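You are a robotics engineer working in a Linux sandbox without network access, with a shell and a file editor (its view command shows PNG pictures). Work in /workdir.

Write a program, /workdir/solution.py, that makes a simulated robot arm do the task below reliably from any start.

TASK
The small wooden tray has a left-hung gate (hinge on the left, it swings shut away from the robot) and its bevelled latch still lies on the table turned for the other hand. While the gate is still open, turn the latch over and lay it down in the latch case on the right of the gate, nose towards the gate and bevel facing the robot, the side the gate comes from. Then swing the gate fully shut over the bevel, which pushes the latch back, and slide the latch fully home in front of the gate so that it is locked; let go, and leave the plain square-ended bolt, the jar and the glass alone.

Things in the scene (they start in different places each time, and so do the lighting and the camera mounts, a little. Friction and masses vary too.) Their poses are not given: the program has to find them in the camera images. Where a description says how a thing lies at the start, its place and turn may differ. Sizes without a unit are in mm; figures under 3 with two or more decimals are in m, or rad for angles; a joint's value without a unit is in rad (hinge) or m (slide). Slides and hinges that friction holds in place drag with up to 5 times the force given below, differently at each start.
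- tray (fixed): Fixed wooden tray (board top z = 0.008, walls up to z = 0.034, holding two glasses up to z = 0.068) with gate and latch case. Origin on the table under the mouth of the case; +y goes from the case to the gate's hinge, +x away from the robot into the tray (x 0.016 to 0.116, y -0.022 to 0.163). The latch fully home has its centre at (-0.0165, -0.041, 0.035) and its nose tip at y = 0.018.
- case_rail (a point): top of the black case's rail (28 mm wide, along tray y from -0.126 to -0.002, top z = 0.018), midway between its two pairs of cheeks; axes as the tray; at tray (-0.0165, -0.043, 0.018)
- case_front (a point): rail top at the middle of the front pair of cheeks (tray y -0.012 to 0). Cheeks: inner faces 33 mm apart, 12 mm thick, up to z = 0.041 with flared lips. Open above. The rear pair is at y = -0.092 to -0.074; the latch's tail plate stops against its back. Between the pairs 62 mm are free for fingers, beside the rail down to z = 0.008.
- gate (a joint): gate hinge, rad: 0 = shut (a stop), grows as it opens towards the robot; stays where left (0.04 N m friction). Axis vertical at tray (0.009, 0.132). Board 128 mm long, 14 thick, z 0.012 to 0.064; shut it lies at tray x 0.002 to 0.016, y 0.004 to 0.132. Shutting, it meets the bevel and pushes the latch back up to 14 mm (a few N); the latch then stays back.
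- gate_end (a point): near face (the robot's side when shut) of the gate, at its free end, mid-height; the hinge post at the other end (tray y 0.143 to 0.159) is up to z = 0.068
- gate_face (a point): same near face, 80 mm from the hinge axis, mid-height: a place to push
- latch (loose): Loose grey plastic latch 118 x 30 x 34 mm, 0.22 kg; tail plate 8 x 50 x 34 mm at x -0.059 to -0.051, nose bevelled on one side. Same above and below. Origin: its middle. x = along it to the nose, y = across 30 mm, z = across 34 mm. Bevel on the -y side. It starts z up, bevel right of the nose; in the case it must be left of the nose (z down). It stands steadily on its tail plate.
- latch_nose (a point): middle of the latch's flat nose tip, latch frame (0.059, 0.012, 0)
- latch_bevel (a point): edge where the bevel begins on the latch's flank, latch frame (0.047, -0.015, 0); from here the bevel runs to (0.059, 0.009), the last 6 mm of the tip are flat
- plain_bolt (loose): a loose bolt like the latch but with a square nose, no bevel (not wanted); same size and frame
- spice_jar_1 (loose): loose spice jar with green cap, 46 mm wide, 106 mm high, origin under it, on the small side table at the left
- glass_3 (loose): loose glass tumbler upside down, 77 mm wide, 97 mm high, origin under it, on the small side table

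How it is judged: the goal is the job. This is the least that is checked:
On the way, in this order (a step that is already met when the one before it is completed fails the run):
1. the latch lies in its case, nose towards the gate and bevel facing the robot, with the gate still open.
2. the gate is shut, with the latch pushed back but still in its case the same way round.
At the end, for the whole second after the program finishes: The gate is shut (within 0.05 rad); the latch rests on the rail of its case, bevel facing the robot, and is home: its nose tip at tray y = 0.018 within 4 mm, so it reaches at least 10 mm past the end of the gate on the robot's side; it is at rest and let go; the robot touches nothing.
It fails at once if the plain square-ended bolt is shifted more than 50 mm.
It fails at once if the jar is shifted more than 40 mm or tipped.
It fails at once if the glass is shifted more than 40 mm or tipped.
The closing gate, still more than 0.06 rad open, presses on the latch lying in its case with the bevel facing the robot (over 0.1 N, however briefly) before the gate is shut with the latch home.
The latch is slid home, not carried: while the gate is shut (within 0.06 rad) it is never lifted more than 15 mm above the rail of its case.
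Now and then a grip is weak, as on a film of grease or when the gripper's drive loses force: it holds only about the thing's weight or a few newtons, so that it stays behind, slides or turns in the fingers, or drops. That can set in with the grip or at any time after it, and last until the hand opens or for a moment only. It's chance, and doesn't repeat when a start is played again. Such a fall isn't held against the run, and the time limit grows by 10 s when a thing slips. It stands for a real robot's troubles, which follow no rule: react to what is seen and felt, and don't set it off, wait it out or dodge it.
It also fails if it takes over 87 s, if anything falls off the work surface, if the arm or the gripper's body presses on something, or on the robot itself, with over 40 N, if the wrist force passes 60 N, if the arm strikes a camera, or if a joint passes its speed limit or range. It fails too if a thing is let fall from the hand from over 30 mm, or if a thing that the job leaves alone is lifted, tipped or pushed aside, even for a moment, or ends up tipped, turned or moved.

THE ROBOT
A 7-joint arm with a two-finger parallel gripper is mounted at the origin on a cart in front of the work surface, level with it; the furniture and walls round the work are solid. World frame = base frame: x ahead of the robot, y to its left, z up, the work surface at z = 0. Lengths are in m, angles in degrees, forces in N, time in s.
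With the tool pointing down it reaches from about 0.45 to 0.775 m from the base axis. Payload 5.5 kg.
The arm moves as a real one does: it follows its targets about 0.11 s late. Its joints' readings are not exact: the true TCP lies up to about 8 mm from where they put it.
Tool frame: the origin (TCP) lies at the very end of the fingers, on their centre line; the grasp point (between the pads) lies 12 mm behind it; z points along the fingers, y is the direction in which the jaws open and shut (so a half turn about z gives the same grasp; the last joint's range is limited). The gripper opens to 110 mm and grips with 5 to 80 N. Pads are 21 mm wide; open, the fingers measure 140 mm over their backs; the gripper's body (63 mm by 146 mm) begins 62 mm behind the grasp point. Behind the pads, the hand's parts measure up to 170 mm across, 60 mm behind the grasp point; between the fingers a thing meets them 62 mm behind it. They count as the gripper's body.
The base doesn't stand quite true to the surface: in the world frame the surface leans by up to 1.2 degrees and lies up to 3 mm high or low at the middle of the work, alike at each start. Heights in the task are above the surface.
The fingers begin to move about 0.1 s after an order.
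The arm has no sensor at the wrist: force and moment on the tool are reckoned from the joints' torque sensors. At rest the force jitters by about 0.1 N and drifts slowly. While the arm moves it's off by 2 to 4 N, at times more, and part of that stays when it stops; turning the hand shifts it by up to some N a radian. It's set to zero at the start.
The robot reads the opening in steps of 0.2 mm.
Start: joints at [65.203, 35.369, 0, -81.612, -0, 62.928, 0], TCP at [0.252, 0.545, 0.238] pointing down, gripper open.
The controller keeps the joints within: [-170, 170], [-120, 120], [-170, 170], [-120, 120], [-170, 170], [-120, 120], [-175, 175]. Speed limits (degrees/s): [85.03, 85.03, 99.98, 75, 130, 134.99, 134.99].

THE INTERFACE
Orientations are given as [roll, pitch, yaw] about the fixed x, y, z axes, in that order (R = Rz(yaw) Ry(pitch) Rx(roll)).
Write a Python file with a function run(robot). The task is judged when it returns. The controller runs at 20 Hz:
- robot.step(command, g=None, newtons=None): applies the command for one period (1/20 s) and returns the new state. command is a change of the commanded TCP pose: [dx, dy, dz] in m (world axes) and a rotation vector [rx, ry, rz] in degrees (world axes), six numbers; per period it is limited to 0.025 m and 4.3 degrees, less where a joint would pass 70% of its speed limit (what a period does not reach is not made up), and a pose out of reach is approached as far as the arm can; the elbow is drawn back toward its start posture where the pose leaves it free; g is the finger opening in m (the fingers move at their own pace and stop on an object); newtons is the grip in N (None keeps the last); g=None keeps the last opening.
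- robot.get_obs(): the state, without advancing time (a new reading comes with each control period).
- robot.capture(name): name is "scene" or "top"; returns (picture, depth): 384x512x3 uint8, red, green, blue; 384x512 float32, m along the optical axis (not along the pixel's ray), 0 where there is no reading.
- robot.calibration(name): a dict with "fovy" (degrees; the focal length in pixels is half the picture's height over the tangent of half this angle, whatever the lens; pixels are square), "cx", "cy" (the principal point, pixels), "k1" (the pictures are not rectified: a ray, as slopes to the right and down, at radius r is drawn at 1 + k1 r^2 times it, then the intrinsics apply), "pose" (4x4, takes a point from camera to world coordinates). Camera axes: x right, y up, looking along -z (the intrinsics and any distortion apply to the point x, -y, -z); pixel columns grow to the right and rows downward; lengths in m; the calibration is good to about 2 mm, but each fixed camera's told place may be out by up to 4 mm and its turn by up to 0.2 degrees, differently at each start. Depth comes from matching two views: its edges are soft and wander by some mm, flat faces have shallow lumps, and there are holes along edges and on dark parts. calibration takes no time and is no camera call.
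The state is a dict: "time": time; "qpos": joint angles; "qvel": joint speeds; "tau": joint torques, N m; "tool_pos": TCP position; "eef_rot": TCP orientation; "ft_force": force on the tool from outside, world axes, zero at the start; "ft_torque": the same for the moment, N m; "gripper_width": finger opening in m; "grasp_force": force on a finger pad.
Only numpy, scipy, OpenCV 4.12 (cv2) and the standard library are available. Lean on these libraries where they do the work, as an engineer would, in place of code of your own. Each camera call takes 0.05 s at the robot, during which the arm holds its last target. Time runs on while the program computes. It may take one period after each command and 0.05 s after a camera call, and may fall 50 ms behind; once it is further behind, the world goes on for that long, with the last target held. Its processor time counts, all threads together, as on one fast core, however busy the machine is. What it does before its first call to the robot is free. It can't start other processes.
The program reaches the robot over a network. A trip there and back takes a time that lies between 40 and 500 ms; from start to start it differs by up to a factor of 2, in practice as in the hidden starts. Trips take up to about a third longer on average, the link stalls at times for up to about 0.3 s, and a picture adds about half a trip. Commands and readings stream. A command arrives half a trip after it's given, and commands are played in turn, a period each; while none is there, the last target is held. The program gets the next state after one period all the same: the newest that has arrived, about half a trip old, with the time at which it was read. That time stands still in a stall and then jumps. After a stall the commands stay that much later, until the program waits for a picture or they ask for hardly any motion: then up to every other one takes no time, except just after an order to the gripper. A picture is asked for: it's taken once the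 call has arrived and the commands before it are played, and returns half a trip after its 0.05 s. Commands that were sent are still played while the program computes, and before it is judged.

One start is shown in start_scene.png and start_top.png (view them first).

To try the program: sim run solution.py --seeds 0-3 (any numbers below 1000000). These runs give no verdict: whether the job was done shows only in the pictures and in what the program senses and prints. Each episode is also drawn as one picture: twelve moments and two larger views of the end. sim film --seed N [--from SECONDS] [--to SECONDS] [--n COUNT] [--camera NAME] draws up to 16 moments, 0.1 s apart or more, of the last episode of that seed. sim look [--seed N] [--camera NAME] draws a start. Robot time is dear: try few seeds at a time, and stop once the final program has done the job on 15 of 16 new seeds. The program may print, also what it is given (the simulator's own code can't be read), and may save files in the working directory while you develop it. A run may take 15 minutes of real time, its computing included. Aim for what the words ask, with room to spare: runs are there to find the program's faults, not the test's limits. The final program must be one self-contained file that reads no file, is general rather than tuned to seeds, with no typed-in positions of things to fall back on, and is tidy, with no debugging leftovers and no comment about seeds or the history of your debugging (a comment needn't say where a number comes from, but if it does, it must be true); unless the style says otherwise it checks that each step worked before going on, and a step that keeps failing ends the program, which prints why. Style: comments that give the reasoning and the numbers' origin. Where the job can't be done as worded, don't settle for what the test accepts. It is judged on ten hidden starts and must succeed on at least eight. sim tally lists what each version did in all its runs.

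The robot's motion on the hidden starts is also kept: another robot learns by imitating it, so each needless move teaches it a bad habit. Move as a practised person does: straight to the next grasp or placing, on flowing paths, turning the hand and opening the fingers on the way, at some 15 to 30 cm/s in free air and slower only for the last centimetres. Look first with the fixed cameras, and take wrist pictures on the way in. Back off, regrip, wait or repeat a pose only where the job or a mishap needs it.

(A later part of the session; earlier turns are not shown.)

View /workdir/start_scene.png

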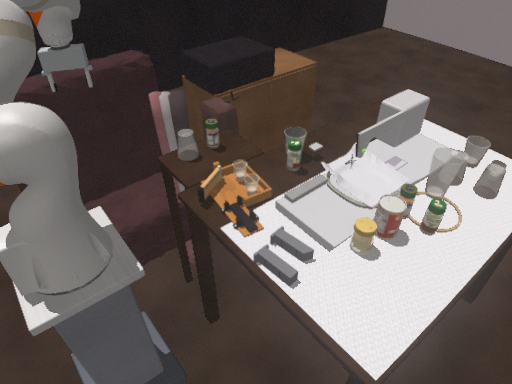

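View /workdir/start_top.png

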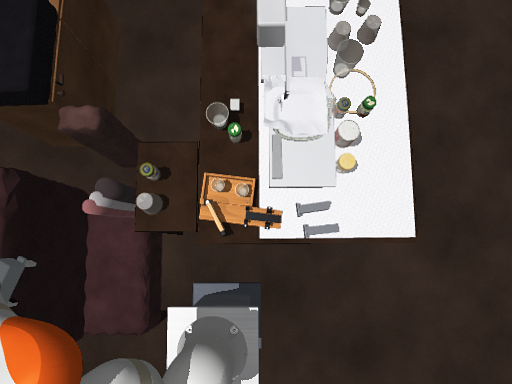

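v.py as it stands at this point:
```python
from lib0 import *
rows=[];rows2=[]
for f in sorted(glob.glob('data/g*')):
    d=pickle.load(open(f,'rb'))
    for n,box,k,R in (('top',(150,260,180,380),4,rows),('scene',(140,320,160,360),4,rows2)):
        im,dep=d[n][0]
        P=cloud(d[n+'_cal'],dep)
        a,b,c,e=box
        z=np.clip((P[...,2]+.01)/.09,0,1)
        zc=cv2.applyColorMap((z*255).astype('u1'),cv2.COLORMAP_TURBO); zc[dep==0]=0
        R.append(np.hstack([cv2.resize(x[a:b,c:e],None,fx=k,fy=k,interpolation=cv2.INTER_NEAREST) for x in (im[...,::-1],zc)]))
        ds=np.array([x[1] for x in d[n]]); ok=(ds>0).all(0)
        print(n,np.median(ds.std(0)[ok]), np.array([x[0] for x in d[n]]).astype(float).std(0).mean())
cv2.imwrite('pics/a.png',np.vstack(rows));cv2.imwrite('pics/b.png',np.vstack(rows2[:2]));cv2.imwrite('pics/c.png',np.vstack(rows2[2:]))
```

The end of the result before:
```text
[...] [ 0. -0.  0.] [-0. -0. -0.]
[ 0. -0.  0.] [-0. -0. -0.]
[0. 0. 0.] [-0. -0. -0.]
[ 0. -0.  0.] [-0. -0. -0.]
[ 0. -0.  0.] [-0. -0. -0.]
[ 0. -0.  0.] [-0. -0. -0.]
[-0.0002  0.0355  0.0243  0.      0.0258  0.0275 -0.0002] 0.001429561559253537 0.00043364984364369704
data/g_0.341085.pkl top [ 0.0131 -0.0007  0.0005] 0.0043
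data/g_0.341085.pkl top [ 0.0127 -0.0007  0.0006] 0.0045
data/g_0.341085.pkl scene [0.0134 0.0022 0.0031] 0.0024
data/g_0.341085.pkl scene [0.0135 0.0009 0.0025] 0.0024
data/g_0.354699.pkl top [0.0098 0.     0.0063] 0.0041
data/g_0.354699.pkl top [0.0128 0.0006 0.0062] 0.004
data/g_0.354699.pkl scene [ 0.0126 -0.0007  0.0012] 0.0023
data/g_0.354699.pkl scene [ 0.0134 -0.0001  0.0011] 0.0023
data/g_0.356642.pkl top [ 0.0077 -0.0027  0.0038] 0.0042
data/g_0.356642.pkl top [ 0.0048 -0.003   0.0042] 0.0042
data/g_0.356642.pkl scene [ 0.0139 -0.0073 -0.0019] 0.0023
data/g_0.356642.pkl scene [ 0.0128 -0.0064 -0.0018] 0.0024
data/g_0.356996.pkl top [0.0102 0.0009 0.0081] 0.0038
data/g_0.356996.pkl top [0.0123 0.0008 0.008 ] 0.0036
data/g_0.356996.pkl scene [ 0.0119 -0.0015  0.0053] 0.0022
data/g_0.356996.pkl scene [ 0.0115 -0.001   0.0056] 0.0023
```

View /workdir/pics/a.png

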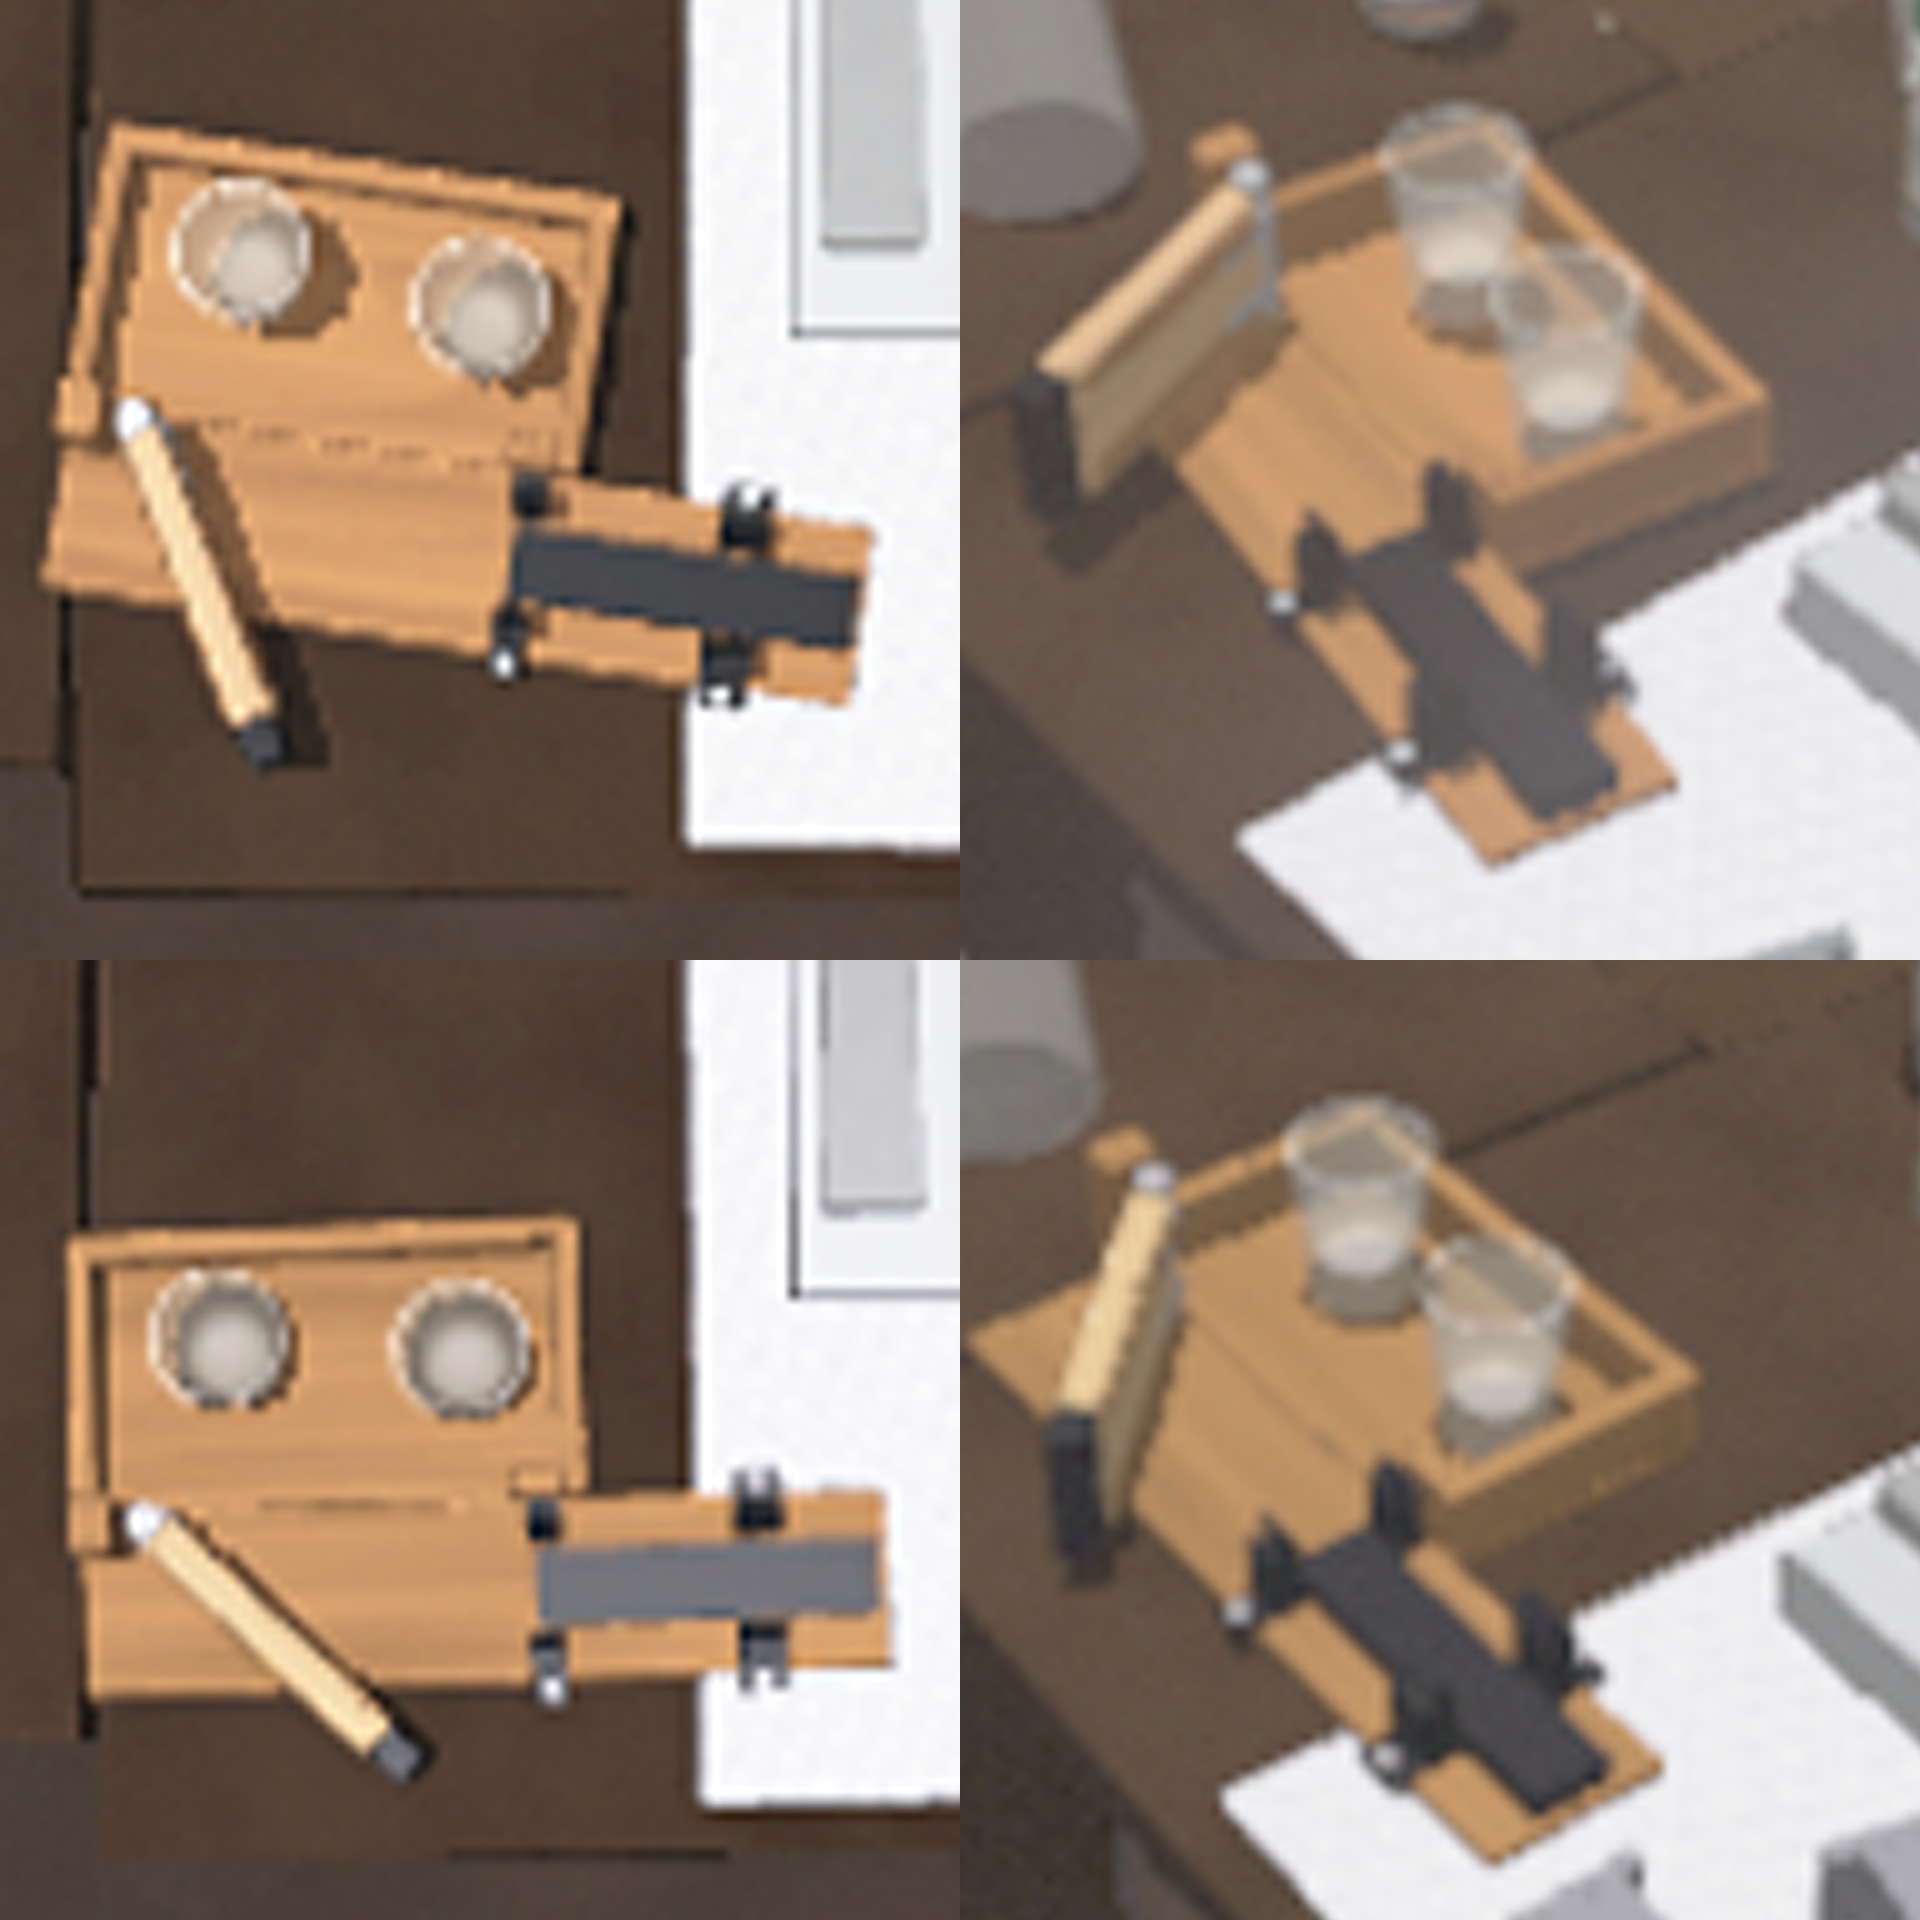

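```bash
cd /workdir; cat > p1.py <<'E'
"""Turn the bevelled latch over, lay it in its case, shut the gate and slide the latch home.

Turning the latch over is a half turn about the axis along which the jaws close. The hand can't
get under the latch, so it is done as two quarter turns: the latch is stood on its tail plate, the
open hand swings over its nose, takes it from the other side and lays it in the case. The gate and
then the latch's tail are pushed with the shut fingers until their stops are felt.

The case leaves 1.5 mm of play a side, while arm and cameras may each be out by 8 mm. So the hand
and the things are measured in the same pictures, by fitting their known shapes to the colour edges
and the depth, just before each grasp and placing.

Units are m, rad, N and s. Poses are 4x4 matrices in the table frame: the world frame, tilted and
lifted so that the work surface is z = 0. Sizes are the task's unless marked as measured.
"""
from collections import namedtuple
from itertools import product

import cv2
import numpy as np
from scipy import ndimage
from scipy.spatial.transform import Rotation, Slerp
from scipy.stats import qmc

cv2.setNumThreads(1)  # all threads' processor time is charged, so more of them gain nothing

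X, Y, Z = np.eye(3)
DEG = np.pi / 180


class Failure(Exception):
    """A step can't be done or keeps failing; the message says why."""


# ---------------------------------------------------------------------------------------- geometry

def pose(position=(0, 0, 0), rotation=np.eye(3)):
    T = np.eye(4)
    T[:3, :3], T[:3, 3] = rotation, position
    return T


def turn(axis, angle):
    return pose(rotation=Rotation.from_rotvec(axis * angle).as_matrix())


def inverse(T):
    return pose(-T[:3, 3] @ T[:3, :3], T[:3, :3].T)


def apply(T, points):
    return points @ T[:3, :3].T + T[:3, 3]


def heading(T):
    return np.arctan2(T[1, 0], T[0, 0])


def difference(A, B):
    """Distance and angle between two poses."""
    cosine = (np.sum(A[:3, :3] * B[:3, :3]) - 1) / 2
    return np.linalg.norm(A[:3, 3] - B[:3, 3]), np.arccos(np.clip(cosine, -1, 1))


def interpolate(knots, poses, at):
    """Poses at the values `at` on the straight legs between `poses`, which lie at `knots`."""
    poses, at = np.asarray(poses), np.clip(at, knots[0], knots[-1])
    out = np.tile(np.eye(4), (len(at), 1, 1))
    out[:, :3, :3] = Slerp(knots, Rotation.from_matrix(poses[:, :3, :3]))(at).as_matrix()
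    for i in range(3):
        out[:, i, 3] = np.interp(at, knots, poses[:, i, 3])
    return out


def box(x0, x1, y0, y1, z0, z1):
    return [(x0, y0), (x1, y0), (x1, y1), (x0, y1)], z0, z1


def spaced(a, b, step):
    count = max(1, round(np.linalg.norm(b - a) / step))
    return a + np.outer((np.arange(count) + 0.5) / count, b - a)


class Solid:
    """Convex prisms (anticlockwise outline, bottom, top), with samples on their edges and faces."""

    def __init__(self, *prisms):
        self.hulls, edges, faces = [], [], []
        for outline, z0, z1 in prisms:
            low, rise = np.c_[outline, np.full(len(outline), z0)], (z1 - z0) * Z
            normals, offsets = [Z, -Z], [z1, -z0]
            for a, b in zip(low, np.roll(low, -1, 0)):
                along = (b - a) / np.linalg.norm(b - a)
                normal = np.cross(along, Z)
                normals.append(normal)
                offsets.append(normal @ a)
                # Edge samples lie about a pixel apart; depth is blurred, so fewer do on the faces.
                edges += [(p + up, along) for p in spaced(a, b, 0.003) for up in (0, rise)]
                edges += [(p, Z) for p in spaced(a, a + rise, 0.003)]
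                faces += [(q, normal) for p in spaced(a, b, 0.012) for q in spaced(p, p + rise, 0.012)]
            normals, offsets = np.array(normals), np.array(offsets)
            self.hulls.append((normals, offsets))
            corner, size = low.min(0), np.ptp(low, axis=0)
            for p in spaced(corner, corner + size * X, 0.012):
                for q in spaced(p, p + size * Y, 0.012):
                    if np.all(normals[2:] @ q < offsets[2:] - 0.003):
                        faces += [(q, -Z), (q + rise, Z)]
        self.edge_points, self.edge_tangents = self._exposed(edges)
        self.face_points, self.face_normals = self._exposed(faces)

    def _exposed(self, samples):
        """Drops the samples where two prisms join: nothing is to be seen there."""
        points, directions = np.array(samples).transpose(1, 0, 2)
        owners = sum((points @ n.T - d).max(1) < 1e-4 for n, d in self.hulls)
        return points[owners == 1], directions[owners == 1]

    def distance(self, T, points):
        """How far the points lie outside the solid at pose T (too little off its corners)."""
        local = apply(inverse(T), points).T
        return np.min([(n @ local - d[:, None]).max(0) for n, d in self.hulls], 0)

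    def hides(self, T, points, eye):
        """Which of the points the solid at pose T hides from the eye."""
        start = apply(inverse(T), points)
        ray = apply(inverse(T), eye) - start
        hidden = np.zeros(len(points), bool)
        for n, d in self.hulls:
            rate = n @ ray.T + 1e-12
            crossing = (d[:, None] - 1e-4 - n @ start.T) / rate
            enter = np.where(rate < 0, crossing, 0).max(0)
            leave = np.where(rate > 0, crossing, 1).min(0)
            hidden |= enter < leave
        return hidden

    def lowest(self, T):
        return apply(T, self.edge_points)[:, 2].min()


# ------------------------------------------------------------------------------------------ things

TAIL_PLATE = box(-0.059, -0.051, -0.025, 0.025, -0.017, 0.017)
LATCH = Solid(TAIL_PLATE, ([(-0.051, -0.015), (0.047, -0.015), (0.059, 0.009), (0.059, 0.015),
                            (-0.051, 0.015)], -0.017, 0.017))
BOLT = Solid(TAIL_PLATE, box(-0.051, 0.059, -0.015, 0.015, -0.017, 0.017))
LATCH_HALF = np.array([0.059, 0.015, 0.017])
LATCH_HOME = pose((-0.0165, -0.041, 0.035), np.c_[Y, X, -Z])  # in the tray's frame

# The board's outline and the thickness of walls and post are measured in the pictures.
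TRAY = Solid(
    box(-0.049, 0.016, -0.128, 0.160, 0, 0.008),  # board under gate and case
    box(0.016, 0.116, -0.022, 0.163, 0, 0.008),  # floor
    box(0.016, 0.116, -0.022, -0.014, 0.008, 0.034),  # walls
    box(0.016, 0.116, 0.155, 0.163, 0.008, 0.034),
    box(0.108, 0.116, -0.014, 0.155, 0.008, 0.034),
    box(0.000, 0.020, 0.143, 0.159, 0.008, 0.068),  # hinge post
    box(-0.0305, -0.0025, -0.126, -0.002, 0.008, 0.018),  # rail
    *[box(x, x + 0.012, y0, y1, 0.008, 0.041)  # cheeks
      for x in (-0.045, 0.0) for y0, y1 in ((-0.012, 0.0), (-0.092, -0.074))])
GATE = Solid(box(-0.007, 0.007, -0.128, 0, 0.012, 0.064))  # origin on the hinge's axis
HINGE = pose((0.009, 0.132, 0))

# The hand's frame is the tool's, moved back to the grasp point.
TIP = 0.012
FINGER_THICK, FINGER_HALF_WIDTH = 0.015, 0.0105
HAND_BODY = Solid(box(-0.025, 0.025, -0.073, 0.073, -0.137, -0.065))  # the housing, as measured
FINGER = Solid(box(-FINGER_HALF_WIDTH, FINGER_HALF_WIDTH, -FINGER_THICK / 2, FINGER_THICK / 2,
                   -0.065, TIP))


def gate_pose(tray, angle):
    return tray @ HINGE @ turn(Z, -angle)


def hand_parts(hand, opening):
    """The hand as (solid, pose) pairs."""
    return [(HAND_BODY, hand)] + [(FINGER, hand @ pose(side * (opening + FINGER_THICK) / 2 * Y))
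                                  for side in (-1, 1)]


# ----------------------------------------------------------------------------------------- cameras

ROWS, COLUMNS = 384, 512


class Camera:
    def __init__(self, calibration):
        self.pose = np.array(calibration["pose"], float)
        self.focal = ROWS / 2 / np.tan(calibration["fovy"] * DEG / 2)
        self.centre = np.array([calibration["cx"], calibration["cy"]])
        self.k1 = calibration["k1"]
        pixels = np.stack(np.meshgrid(np.arange(COLUMNS), np.arange(ROWS)), -1)
        drawn = ((pixels - self.centre) / self.focal).astype(np.float32).reshape(-1, 1, 2)
        slopes = cv2.undistortPoints(drawn, np.eye(3), np.array([self.k1, 0, 0, 0]))
        self.rays = np.dstack([slopes.reshape(ROWS, COLUMNS, 2) * (1, -1), -np.ones((ROWS, COLUMNS))])

    @property
    def eye(self):
        return self.pose[:3, 3]

    def project(self, points):
        """Pixels (column, row) and depths of the points."""
        local = (points - self.eye) @ self.pose[:3, :3]
        depth = -local[..., 2]
        right, down = local[..., 0] / depth, -local[..., 1] / depth
        scale = self.focal * (1 + self.k1 * (right ** 2 + down ** 2))
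        return np.stack([right * scale, down * scale], -1) + self.centre, depth


def sample(image, pixels, mode=cv2.INTER_NEAREST):
    """The image at an (n, 2) or (m, n, 2) array of pixels."""
    values = cv2.remap(image, np.array(pixels, np.float32, ndmin=3), None, mode)
    return values[0] if pixels.ndim == 2 else values


class View:
    """One picture with its depth."""

    def __init__(self, camera, picture, depth):
        self.camera, self.depth = camera, depth
        # The root evens out the contrast of edges in shadow and in light; white stays at 255.
        self.colour = np.sqrt(picture.astype(np.float32) * 255)
        self.nearest = cv2.erode(np.where(depth > 0, depth, np.float32(9)), np.ones((3, 3)))

    def cloud(self):
        seen = self.depth > 0
        return apply(self.camera.pose, self.camera.rays[seen] * self.depth[seen, None])

    def visible(self, points, parts):
        """The points hidden neither by the parts nor by something well in front, like the arm."""
        pixels, depth = self.camera.project(points)
        seen = sample(self.nearest, pixels) > depth - 0.09
        for solid, T in parts:
            seen[seen] = ~solid.hides(T, points[seen], self.camera.eye)
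        return seen


# ----------------------------------------------------------------------------------- model fitting

Fit = namedtuple("Fit", "pose edges depth seen")  # support (0 to 1) and the edge samples in view

BINS = 65  # each sample's score is tabled over this many displacements, of these sizes:
EDGE_BIN, DEPTH_BIN = 0.25, 0.001  # pixels across an edge; m along a face's normal
BIN_OFFSETS = np.arange(BINS) - BINS // 2
TRIALS = 2 * qmc.Sobol(6, scramble=False).random(1024) - 1


def edge_tables(view, points, tangents):
    """For edge samples: the contrast met across the edge, and the bins moved per m along x, y, z."""
    pixels = view.camera.project(points)[0]
    per_metre = np.stack([(view.camera.project(points + 1e-4 * axis)[0] - pixels) / 1e-4
                          for axis in (X, Y, Z)], -1)
    along = np.einsum("nij,nj->ni", per_metre, tangents)
    length = np.linalg.norm(along, axis=1) + 1e-9
    across = along[:, ::-1] * (1, -1) / length[:, None]
    steps = (np.arange(BINS + 4) - (BINS + 4) // 2) * EDGE_BIN
    strip = sample(view.colour, pixels[:, None] + steps[:, None] * across[:, None], cv2.INTER_CUBIC)
    contrast = np.linalg.norm(strip[:, 4:] - strip[:, :-4], axis=2)
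    # Saturating keeps a shadow's hard edge from outweighing a faint true one.
    table = contrast / (contrast + 20)
    foreshortening = length / np.linalg.norm(per_metre[:, 0], axis=1)
    return table, foreshortening, np.einsum("ni,nij->nj", across, per_metre) / EDGE_BIN


def depth_tables(view, points, normals):
    """For face samples: the agreement with the depth, whose lumps and noise come to about 5 mm."""
    pixels, depth = view.camera.project(points)
    measured = sample(view.depth, pixels)
    ray = points - view.camera.eye
    facing = np.sum(ray * normals, 1)
    gap = (measured / depth - 1) * facing
    table = np.exp(-0.5 * ((gap[:, None] - BIN_OFFSETS * DEPTH_BIN) / 0.005) ** 2)
    usable = (measured > 0) & (facing < -0.35 * np.linalg.norm(ray, axis=1))  # not seen edge-on
    return table, usable.astype(float), normals / DEPTH_BIN


def fit(views, parts, shifts=(), turns=(), others=()):
    """Moves the parts, as one body, to where they best match the views; returns the first's Fit.

    `shifts` and `turns` (rotation vectors, about the first part's origin) are the ways in which
    they may move, each as long as the search reaches. `others` are parts that may hide them.
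    """
    start = parts[0][1]
    origin = start[:3, 3]
    twists = np.array([np.r_[s, 0, 0, 0] for s in shifts] + [np.r_[0, 0, 0, t] for t in turns])
    rows = []
    for view, (solid, T) in product(views, parts):
        for tables, points, directions in ((edge_tables, solid.edge_points, solid.edge_tangents),
                                           (depth_tables, solid.face_points, solid.face_normals)):
            points = apply(T, points)
            seen = view.visible(points, [*parts, *others])
            if seen.any():
                table, weight, rate = tables(view, points[seen], directions[seen] @ T[:3, :3].T)
                rate = np.c_[rate, np.cross(points[seen] - origin, rate)] @ twists.T
                rows.append((table, weight, rate, np.full(len(table), tables is edge_tables)))
    if not rows:
        return Fit(start, 0.0, 0.0, 0.0)
    table, weight, rate, is_edge = (np.concatenate(c).astype(np.float32) for c in zip(*rows))
    first_bin = np.arange(len(table), dtype=np.int32) * BINS

    def scores(trials):
        bins = (trials.astype(np.float32) @ rate.T + BINS / 2).astype(np.int32)
        return table.take(np.clip(bins, 0, BINS - 1) + first_bin)

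    # An even search of the whole range, then ever narrower ones round the best trial.
    best = np.zeros(len(twists))
    for spread, count in ((1, 1024), (0.4, 512), (0.2, 256), (0.1, 128), (0.05, 128), (0.02, 64)):
        trials = best + spread * TRIALS[:count, :len(twists)]
        best = trials[np.argmax(scores(trials) @ weight - np.sum(trials ** 2, 1))]
    score = scores(best[None])[0]
    edges, depth = (score @ w / max(w.sum(), 1) for w in (weight * is_edge, weight * (1 - is_edge)))
    twist = best @ twists
    moved = pose(origin + twist[:3], Rotation.from_rotvec(twist[3:]).as_matrix() @ start[:3, :3])
    return Fit(moved, edges, depth, weight @ is_edge)


def fit_flat(views, solid, T, reach, swing, others=()):
    """Fits a thing that can only slide and turn on the surface."""
    return fit(views, [(solid, T)], [reach * X, reach * Y], [swing * Z], others)


def merit(found):
    return found.edges + 0.3 * found.depth


# --------------------------------------------------------------------------------------- the scene

# Maps of the surface cover what the arm can reach in front of it.
CELL = 0.004
MAP_CORNER, MAP_SHAPE = np.array([0.24, -0.80]), (150, 400)
MAP_XY = MAP_CORNER + CELL * np.moveaxis(np.indices(MAP_SHAPE), 0, -1)


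def cells(points):
    """The points' map cells; those off the map go to its rim."""
    index = np.rint((points[..., :2] - MAP_CORNER) / CELL).astype(int)
    return tuple(np.clip(index[..., i], 0, MAP_SHAPE[i] - 1) for i in range(2))


def on_map(points):
    return np.all((points[:, :2] > MAP_XY[0, 0]) & (points[:, :2] < MAP_XY[-1, -1]), 1)


def height_map(view):
    """The highest point seen in each cell, up to 0.3 m; -1 where none is."""
    points = view.cloud()
    points = points[on_map(points) & (points[:, 2] < 0.3)]
    heights = np.full(MAP_SHAPE, -1, np.float32)
    np.maximum.at(heights, cells(points), points[:, 2].astype(np.float32))
    return cv2.medianBlur(heights, 3)


def surface_plane(view):
    """(a, b, c) of the work surface z = a x + b y + c, as this camera has it."""
    points = view.cloud()[::3]
    points = points[on_map(points) & (np.abs(points[:, 2]) < 0.02)]
    terms, flat = np.c_[points[:, :2], np.ones(len(points))], np.ones(len(points), bool)
    for _ in range(6):
        plane = np.linalg.lstsq(terms[flat], points[flat, 2], rcond=None)[0]
        error = points[:, 2] - terms @ plane
        flat = np.abs(error) < 2.2 * error[flat].std()
    return plane


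def plane_frame(plane):
    return pose(plane[2] * Z, Rotation.from_rotvec([plane[1], -plane[0], 0]).as_matrix())


def match_footprint(inside, outside, solid, level, headings, count):
    """The `count` best poses for the solid's cut at z = level: on `inside`, with `outside` round it."""
    half = int(np.linalg.norm(solid.edge_points[:, :2], axis=1).max() / CELL) + 5
    size = 2 * half + 1
    grid = np.c_[(np.indices((size, size)).reshape(2, -1).T - half) * CELL, np.full(size ** 2, level)]
    distance = solid.distance(pose(), grid).reshape(size, size)
    body, rim = distance < 0, (distance > 0.004) & (distance < 0.014)
    scores = np.zeros((len(headings), *MAP_SHAPE), np.float32)
    for score, angle in zip(scores, headings):
        spin = cv2.getRotationMatrix2D((half, half), angle / DEG, 1)
        for image, mask in ((inside, body), (outside, rim)):
            kernel = cv2.warpAffine((mask / mask.sum()).astype(np.float32), spin, (size, size))
            score += cv2.filter2D(image.astype(np.float32), -1, kernel, borderType=cv2.BORDER_CONSTANT)
    poses = []
    for _ in range(count):
        k, i, j = np.unravel_index(scores.argmax(), scores.shape)
        poses.append(pose((*MAP_XY[i, j], 0)) @ turn(Z, headings[k]))
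        scores[:, np.linalg.norm(MAP_XY - MAP_XY[i, j], axis=2) < 0.045] = 0
    return poses


class Scene:
    """What the first look shows. It also brings both cameras into the table frame."""

    def __init__(self, views):
        top = views[1]
        planes = [surface_plane(view) for view in views]
        for view, plane in zip(views, planes):
            view.camera.pose = inverse(plane_frame(plane)) @ view.camera.pose
        self.table = plane_frame(np.mean(planes, 0))
        heights = height_map(top)
        self.tray = self._find_tray(views, heights)
        self.gate_angle = self.find_gate(views, np.arange(0.1, 1.8, 0.2))
        if self.gate_angle is None:
            raise Failure("the gate is not to be seen")
        self.latch, self.bolt = self._find_latch_and_bolt(views, heights)
        self._map_obstacles(heights)

    @staticmethod
    def _find_tray(views, heights):
        side, top = views
        colour = sample(top.colour, top.camera.project(np.dstack([MAP_XY, heights.clip(0)]))[0])
        wood = colour[..., 0] - colour[..., 2] > 38  # far more orange than the dark table
        # The tray's +x points away from the robot.
        tray, = match_footprint(wood, ~wood, TRAY, 0.004, np.arange(-45, 46, 5) * DEG, 1)
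        fits = []
        for view in (top, side):
            for reach in (0.012, 0.003):
                found = fit_flat([view], TRAY, tray, reach, reach / 0.2)
                tray = found.pose
            if found.edges < 0.25:
                raise Failure("the tray is not to be seen")
            fits.append(tray)
        # The cameras are made to agree where it matters most, at the case.
        at_case = [apply(T, LATCH_HOME[:3, 3]) for T in fits]
        side.camera.pose = pose(at_case[0] - at_case[1]) @ side.camera.pose
        return fit_flat(views, TRAY, fits[0], 0.002, 0.01).pose

    def find_gate(self, views, guesses, others=()):
        """The gate's angle, within 0.12 rad of one of the guesses, or None."""
        found = max((fit(views, [(GATE, gate_pose(self.tray, angle))], turns=[0.12 * Z],
                         others=[(TRAY, self.tray), *others]) for angle in guesses), key=merit)
        if found.seen < 30 or found.depth < 0.4:
            return None
        return -heading(inverse(self.tray) @ found.pose)

    @staticmethod
    def _find_latch_and_bolt(views, heights):
        """Depth finds the two bars; only the sharp colour edges tell which has the bevel."""
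        bar_high = np.abs(heights - 2 * LATCH_HALF[2]) < 0.014
        bars = []
        for rough in match_footprint(bar_high, heights < 0.02, BOLT, 0, np.arange(0, 360, 10) * DEG, 2):
            rough = rough @ pose(LATCH_HALF[2] * Z)
            bar = max((fit_flat(views, BOLT, rough @ turn(Z, end), 0.012, 8 * DEG)
                       for end in (0, np.pi)), key=merit).pose
            as_latch = max((fit_flat(views, LATCH, bar @ turn(X, roll), 0.005, 2 * DEG)
                            for roll in (0, np.pi)), key=merit)
            bars.append((as_latch, fit_flat(views, BOLT, bar, 0.005, 2 * DEG)))
        (_, bolt), (latch, _) = sorted(bars, key=lambda bar: bar[0].edges - bar[1].edges)
        if latch.depth < 0.5:
            raise Failure("the latch is not to be seen")
        return latch.pose, bolt.pose

    def _map_obstacles(self, heights):
        """Keeps the heights of all but the latch, and where there is room to put the latch down."""
        level = np.dstack([MAP_XY, np.full(MAP_SHAPE, LATCH_HALF[2])]).reshape(-1, 3)
        own = LATCH.distance(self.latch, level).reshape(MAP_SHAPE) < 0.010  # depth's soft edges
        self.heights = np.where(own, np.float32(0), heights)
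        raised = ndimage.binary_opening(self.heights > 0.014, np.ones((2, 2)))
        self.obstacles = np.c_[MAP_XY[raised], self.heights[raised]]
        beyond_edge = ndimage.binary_opening(self.heights < -0.03, np.ones((5, 5)))
        self.room = ndimage.distance_transform_edt(~raised) * CELL
        self.to_edge = ndimage.distance_transform_edt(~beyond_edge) * CELL
E
cat > dbg.py <<'E'
import numpy as np, cv2
def overlay(S,view,parts,centre,h=40,k=8,others=()):
    u,v=view.camera.project(np.array(centre))[0]
    M=np.array([[k,0,-k*(u-h)],[0,k,-k*(v-h)]],float)
    o=cv2.warpAffine(np.ascontiguousarray(view.colour[...,::-1]**1.5/16).clip(0,255).astype('u1'),M,(2*h*k,2*h*k),flags=cv2.INTER_CUBIC)
    for s,T in parts:
        P=S.apply(T,s.edge_points);P=P[view.visible(P,[*parts,*others])]
        for p in view.camera.project(P)[0]:
            cv2.circle(o,tuple(np.rint(M@np.r_[p,1]).astype(int)),1,(0,255,0) if s is not S.LATCH else (0,0,255),-1)
    return o
E
cat > t1.py <<'E'
import p1 as S,pickle,glob,time
from dbg import *
np.set_printoptions(suppress=True,linewidth=200,precision=4)
f0=S.fit
def fit(v,p,*a,**k):
    r=f0(v,p,*a,**k)
    if p[0][0] is not S.GATE: print('   ',[n for n in('LATCH','BOLT','TRAY','HAND_BODY') if getattr(S,n) is p[0][0]],len(v),r.pose[:3,3],round(S.heading(r.pose)/S.DEG,2),np.array(r[1:]))
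    return r
S.fit=fit
R=[]
for f in sorted(glob.glob('data/g*')):
    d=pickle.load(open(f,'rb'));t=time.process_time()
    vs=[S.View(S.Camera(d[n+'_cal']),*d[n][0]) for n in('scene','top')]
    s=S.Scene(vs);print(f,time.process_time()-t,s.gate_angle,s.table[2])
    parts=[(S.TRAY,s.tray),(S.GATE,S.gate_pose(s.tray,s.gate_angle)),(S.LATCH,s.latch),(S.BOLT,s.bolt)]
    R.append(np.hstack([overlay(S,v,parts,s.tray[:3,3]+[0,.02,0],48,8) for v in vs]+[np.vstack([overlay(S,v,parts,s.latch[:3,3],24,8) for v in vs])]))
cv2.imwrite('pics/a.png',np.vstack(R[:2]))
E
OMP_NUM_THREADS=1 python3 t1.py
```

View /workdir/pics/a.png

```text
    ['TRAY'] 1 [ 0.4943 -0.0983  0.    ] -6.88 [  0.7784   0.5178 760.5969]
    ['TRAY'] 1 [ 0.4941 -0.098   0.    ] -7.15 [  0.7868   0.4854 760.2584]
    ['TRAY'] 1 [ 0.4858 -0.0978  0.    ] -7.3 [  0.5966   0.4573 757.6948]
    ['TRAY'] 1 [ 0.4854 -0.0989  0.    ] -7.11 [  0.6163   0.5138 755.7905]
    ['TRAY'] 2 [ 0.4942 -0.0975  0.    ] -7.26 [   0.7018    0.4962 1516.2944]
    ['BOLT'] 2 [ 0.4558 -0.5217  0.017 ] -101.48 [  0.6718   0.909  355.8314]
    ['BOLT'] 2 [ 0.4556 -0.5233  0.017 ] 79.13 [  0.5643   0.8294 356.8398]
    ['LATCH'] 2 [ 0.455  -0.5259  0.017 ] -101.09 [  0.6468   0.8569 350.9994]
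    ['LATCH'] 2 [ 0.4562 -0.5221  0.017 ] -101.43 [  0.6382   0.8745 356.644 ]
    ['BOLT'] 2 [ 0.4562 -0.5215  0.017 ] -101.43 [  0.6787   0.8763 356.4671]
    ['BOLT'] 2 [ 0.4909 -0.3177  0.017 ] -95.1 [  0.643    0.7506 352.1587]
    ['BOLT'] 2 [ 0.4917 -0.3171  0.017 ] 86.95 [  0.5326   0.7429 350.4764]
    ['LATCH'] 2 [ 0.4914 -0.3176  0.017 ] -95.11 [  0.6793   0.8021 347.643 ]
    ['LATCH'] 2 [ 0.4913 -0.3189  0.017 ] -95.09 [  0.6474   0.7655 351.9785]
    ['BOLT'] 2 [ 0.4913 -0.318   0.017 ] -95.1 [  0.6701   0.7736 351.2651]
data/g_0.341085.pkl 0.61667739 0.9614718750000003 [ 0.0163 -0.002   0.9999 -0.0082]
    ['TRAY'] 1 [ 0.5071 -0.1013  0.    ] -8.36 [  0.7684   0.493  760.6304]
    ['TRAY'] 1 [ 0.5074 -0.101   0.    ] -8.3 [  0.7821   0.5048 760.5319]
    ['TRAY'] 1 [ 0.5045 -0.0999  0.    ] -8.42 [  0.5421   0.5227 756.4319]
    ['TRAY'] 1 [ 0.5046 -0.1004  0.    ] -8.83 [  0.5469   0.5328 753.0143]
    ['TRAY'] 2 [ 0.5073 -0.1012  0.    ] -8.49 [   0.6624    0.5167 1515.4702]
    ['BOLT'] 2 [ 0.4979 -0.4912  0.017 ] 87.07 [  0.5684   0.778  355.3272]
    ['BOLT'] 2 [ 0.4978 -0.4916  0.017 ] -92.76 [  0.6731   0.7795 355.5062]
    ['LATCH'] 2 [ 0.4983 -0.4918  0.017 ] -92.56 [  0.6909   0.8167 350.718 ]
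    ['LATCH'] 2 [ 0.4986 -0.4908  0.017 ] -92.34 [  0.6804   0.83   356.0971]
    ['BOLT'] 2 [ 0.4984 -0.4908  0.017 ] -92.49 [  0.7198   0.8218 355.502 ]
    ['BOLT'] 2 [ 0.4451 -0.3725  0.017 ] -106.85 [  0.6689   0.7558 351.1786]
    ['BOLT'] 2 [ 0.4454 -0.3727  0.017 ] 72.98 [  0.5572   0.7125 343.4883]
    ['LATCH'] 2 [ 0.4449 -0.3728  0.017 ] -107.27 [  0.705    0.8077 346.7975]
    ['LATCH'] 2 [ 0.4453 -0.3729  0.017 ] -106.65 [  0.6399   0.7743 352.0333]
    ['BOLT'] 2 [ 0.4454 -0.3722  0.017 ] -106.91 [  0.6804   0.7886 351.2614]
data/g_0.354699.pkl 0.57610579 1.0233750000000001 [ 0.0147 -0.0026  0.9999 -0.0055]
    ['TRAY'] 1 [ 0.483  -0.1077  0.    ] 1.64 [  0.7707   0.5011 759.6151]
    ['TRAY'] 1 [ 0.4833 -0.1072  0.    ] 1.59 [  0.7785   0.513  759.468 ]
    ['TRAY'] 1 [ 0.4834 -0.1024  0.    ] 1.04 [  0.5869   0.5744 774.3613]
    ['TRAY'] 1 [ 0.4839 -0.1017  0.    ] 1.02 [  0.5917   0.5669 771.7191]
    ['TRAY'] 2 [ 0.4833 -0.1077  0.    ] 1.29 [   0.679     0.5486 1532.5356]
Traceback (most recent call last):
  File "/workdir/t1.py", line 14, in <module>
    s=S.Scene(vs);print(f,time.process_time()-t,s.gate_angle,s.table[2])
  File "/workdir/p1.py", line 401, in __init__
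    raise Failure("the gate is not to be seen")
p1.Failure: the gate is not to be seen
```

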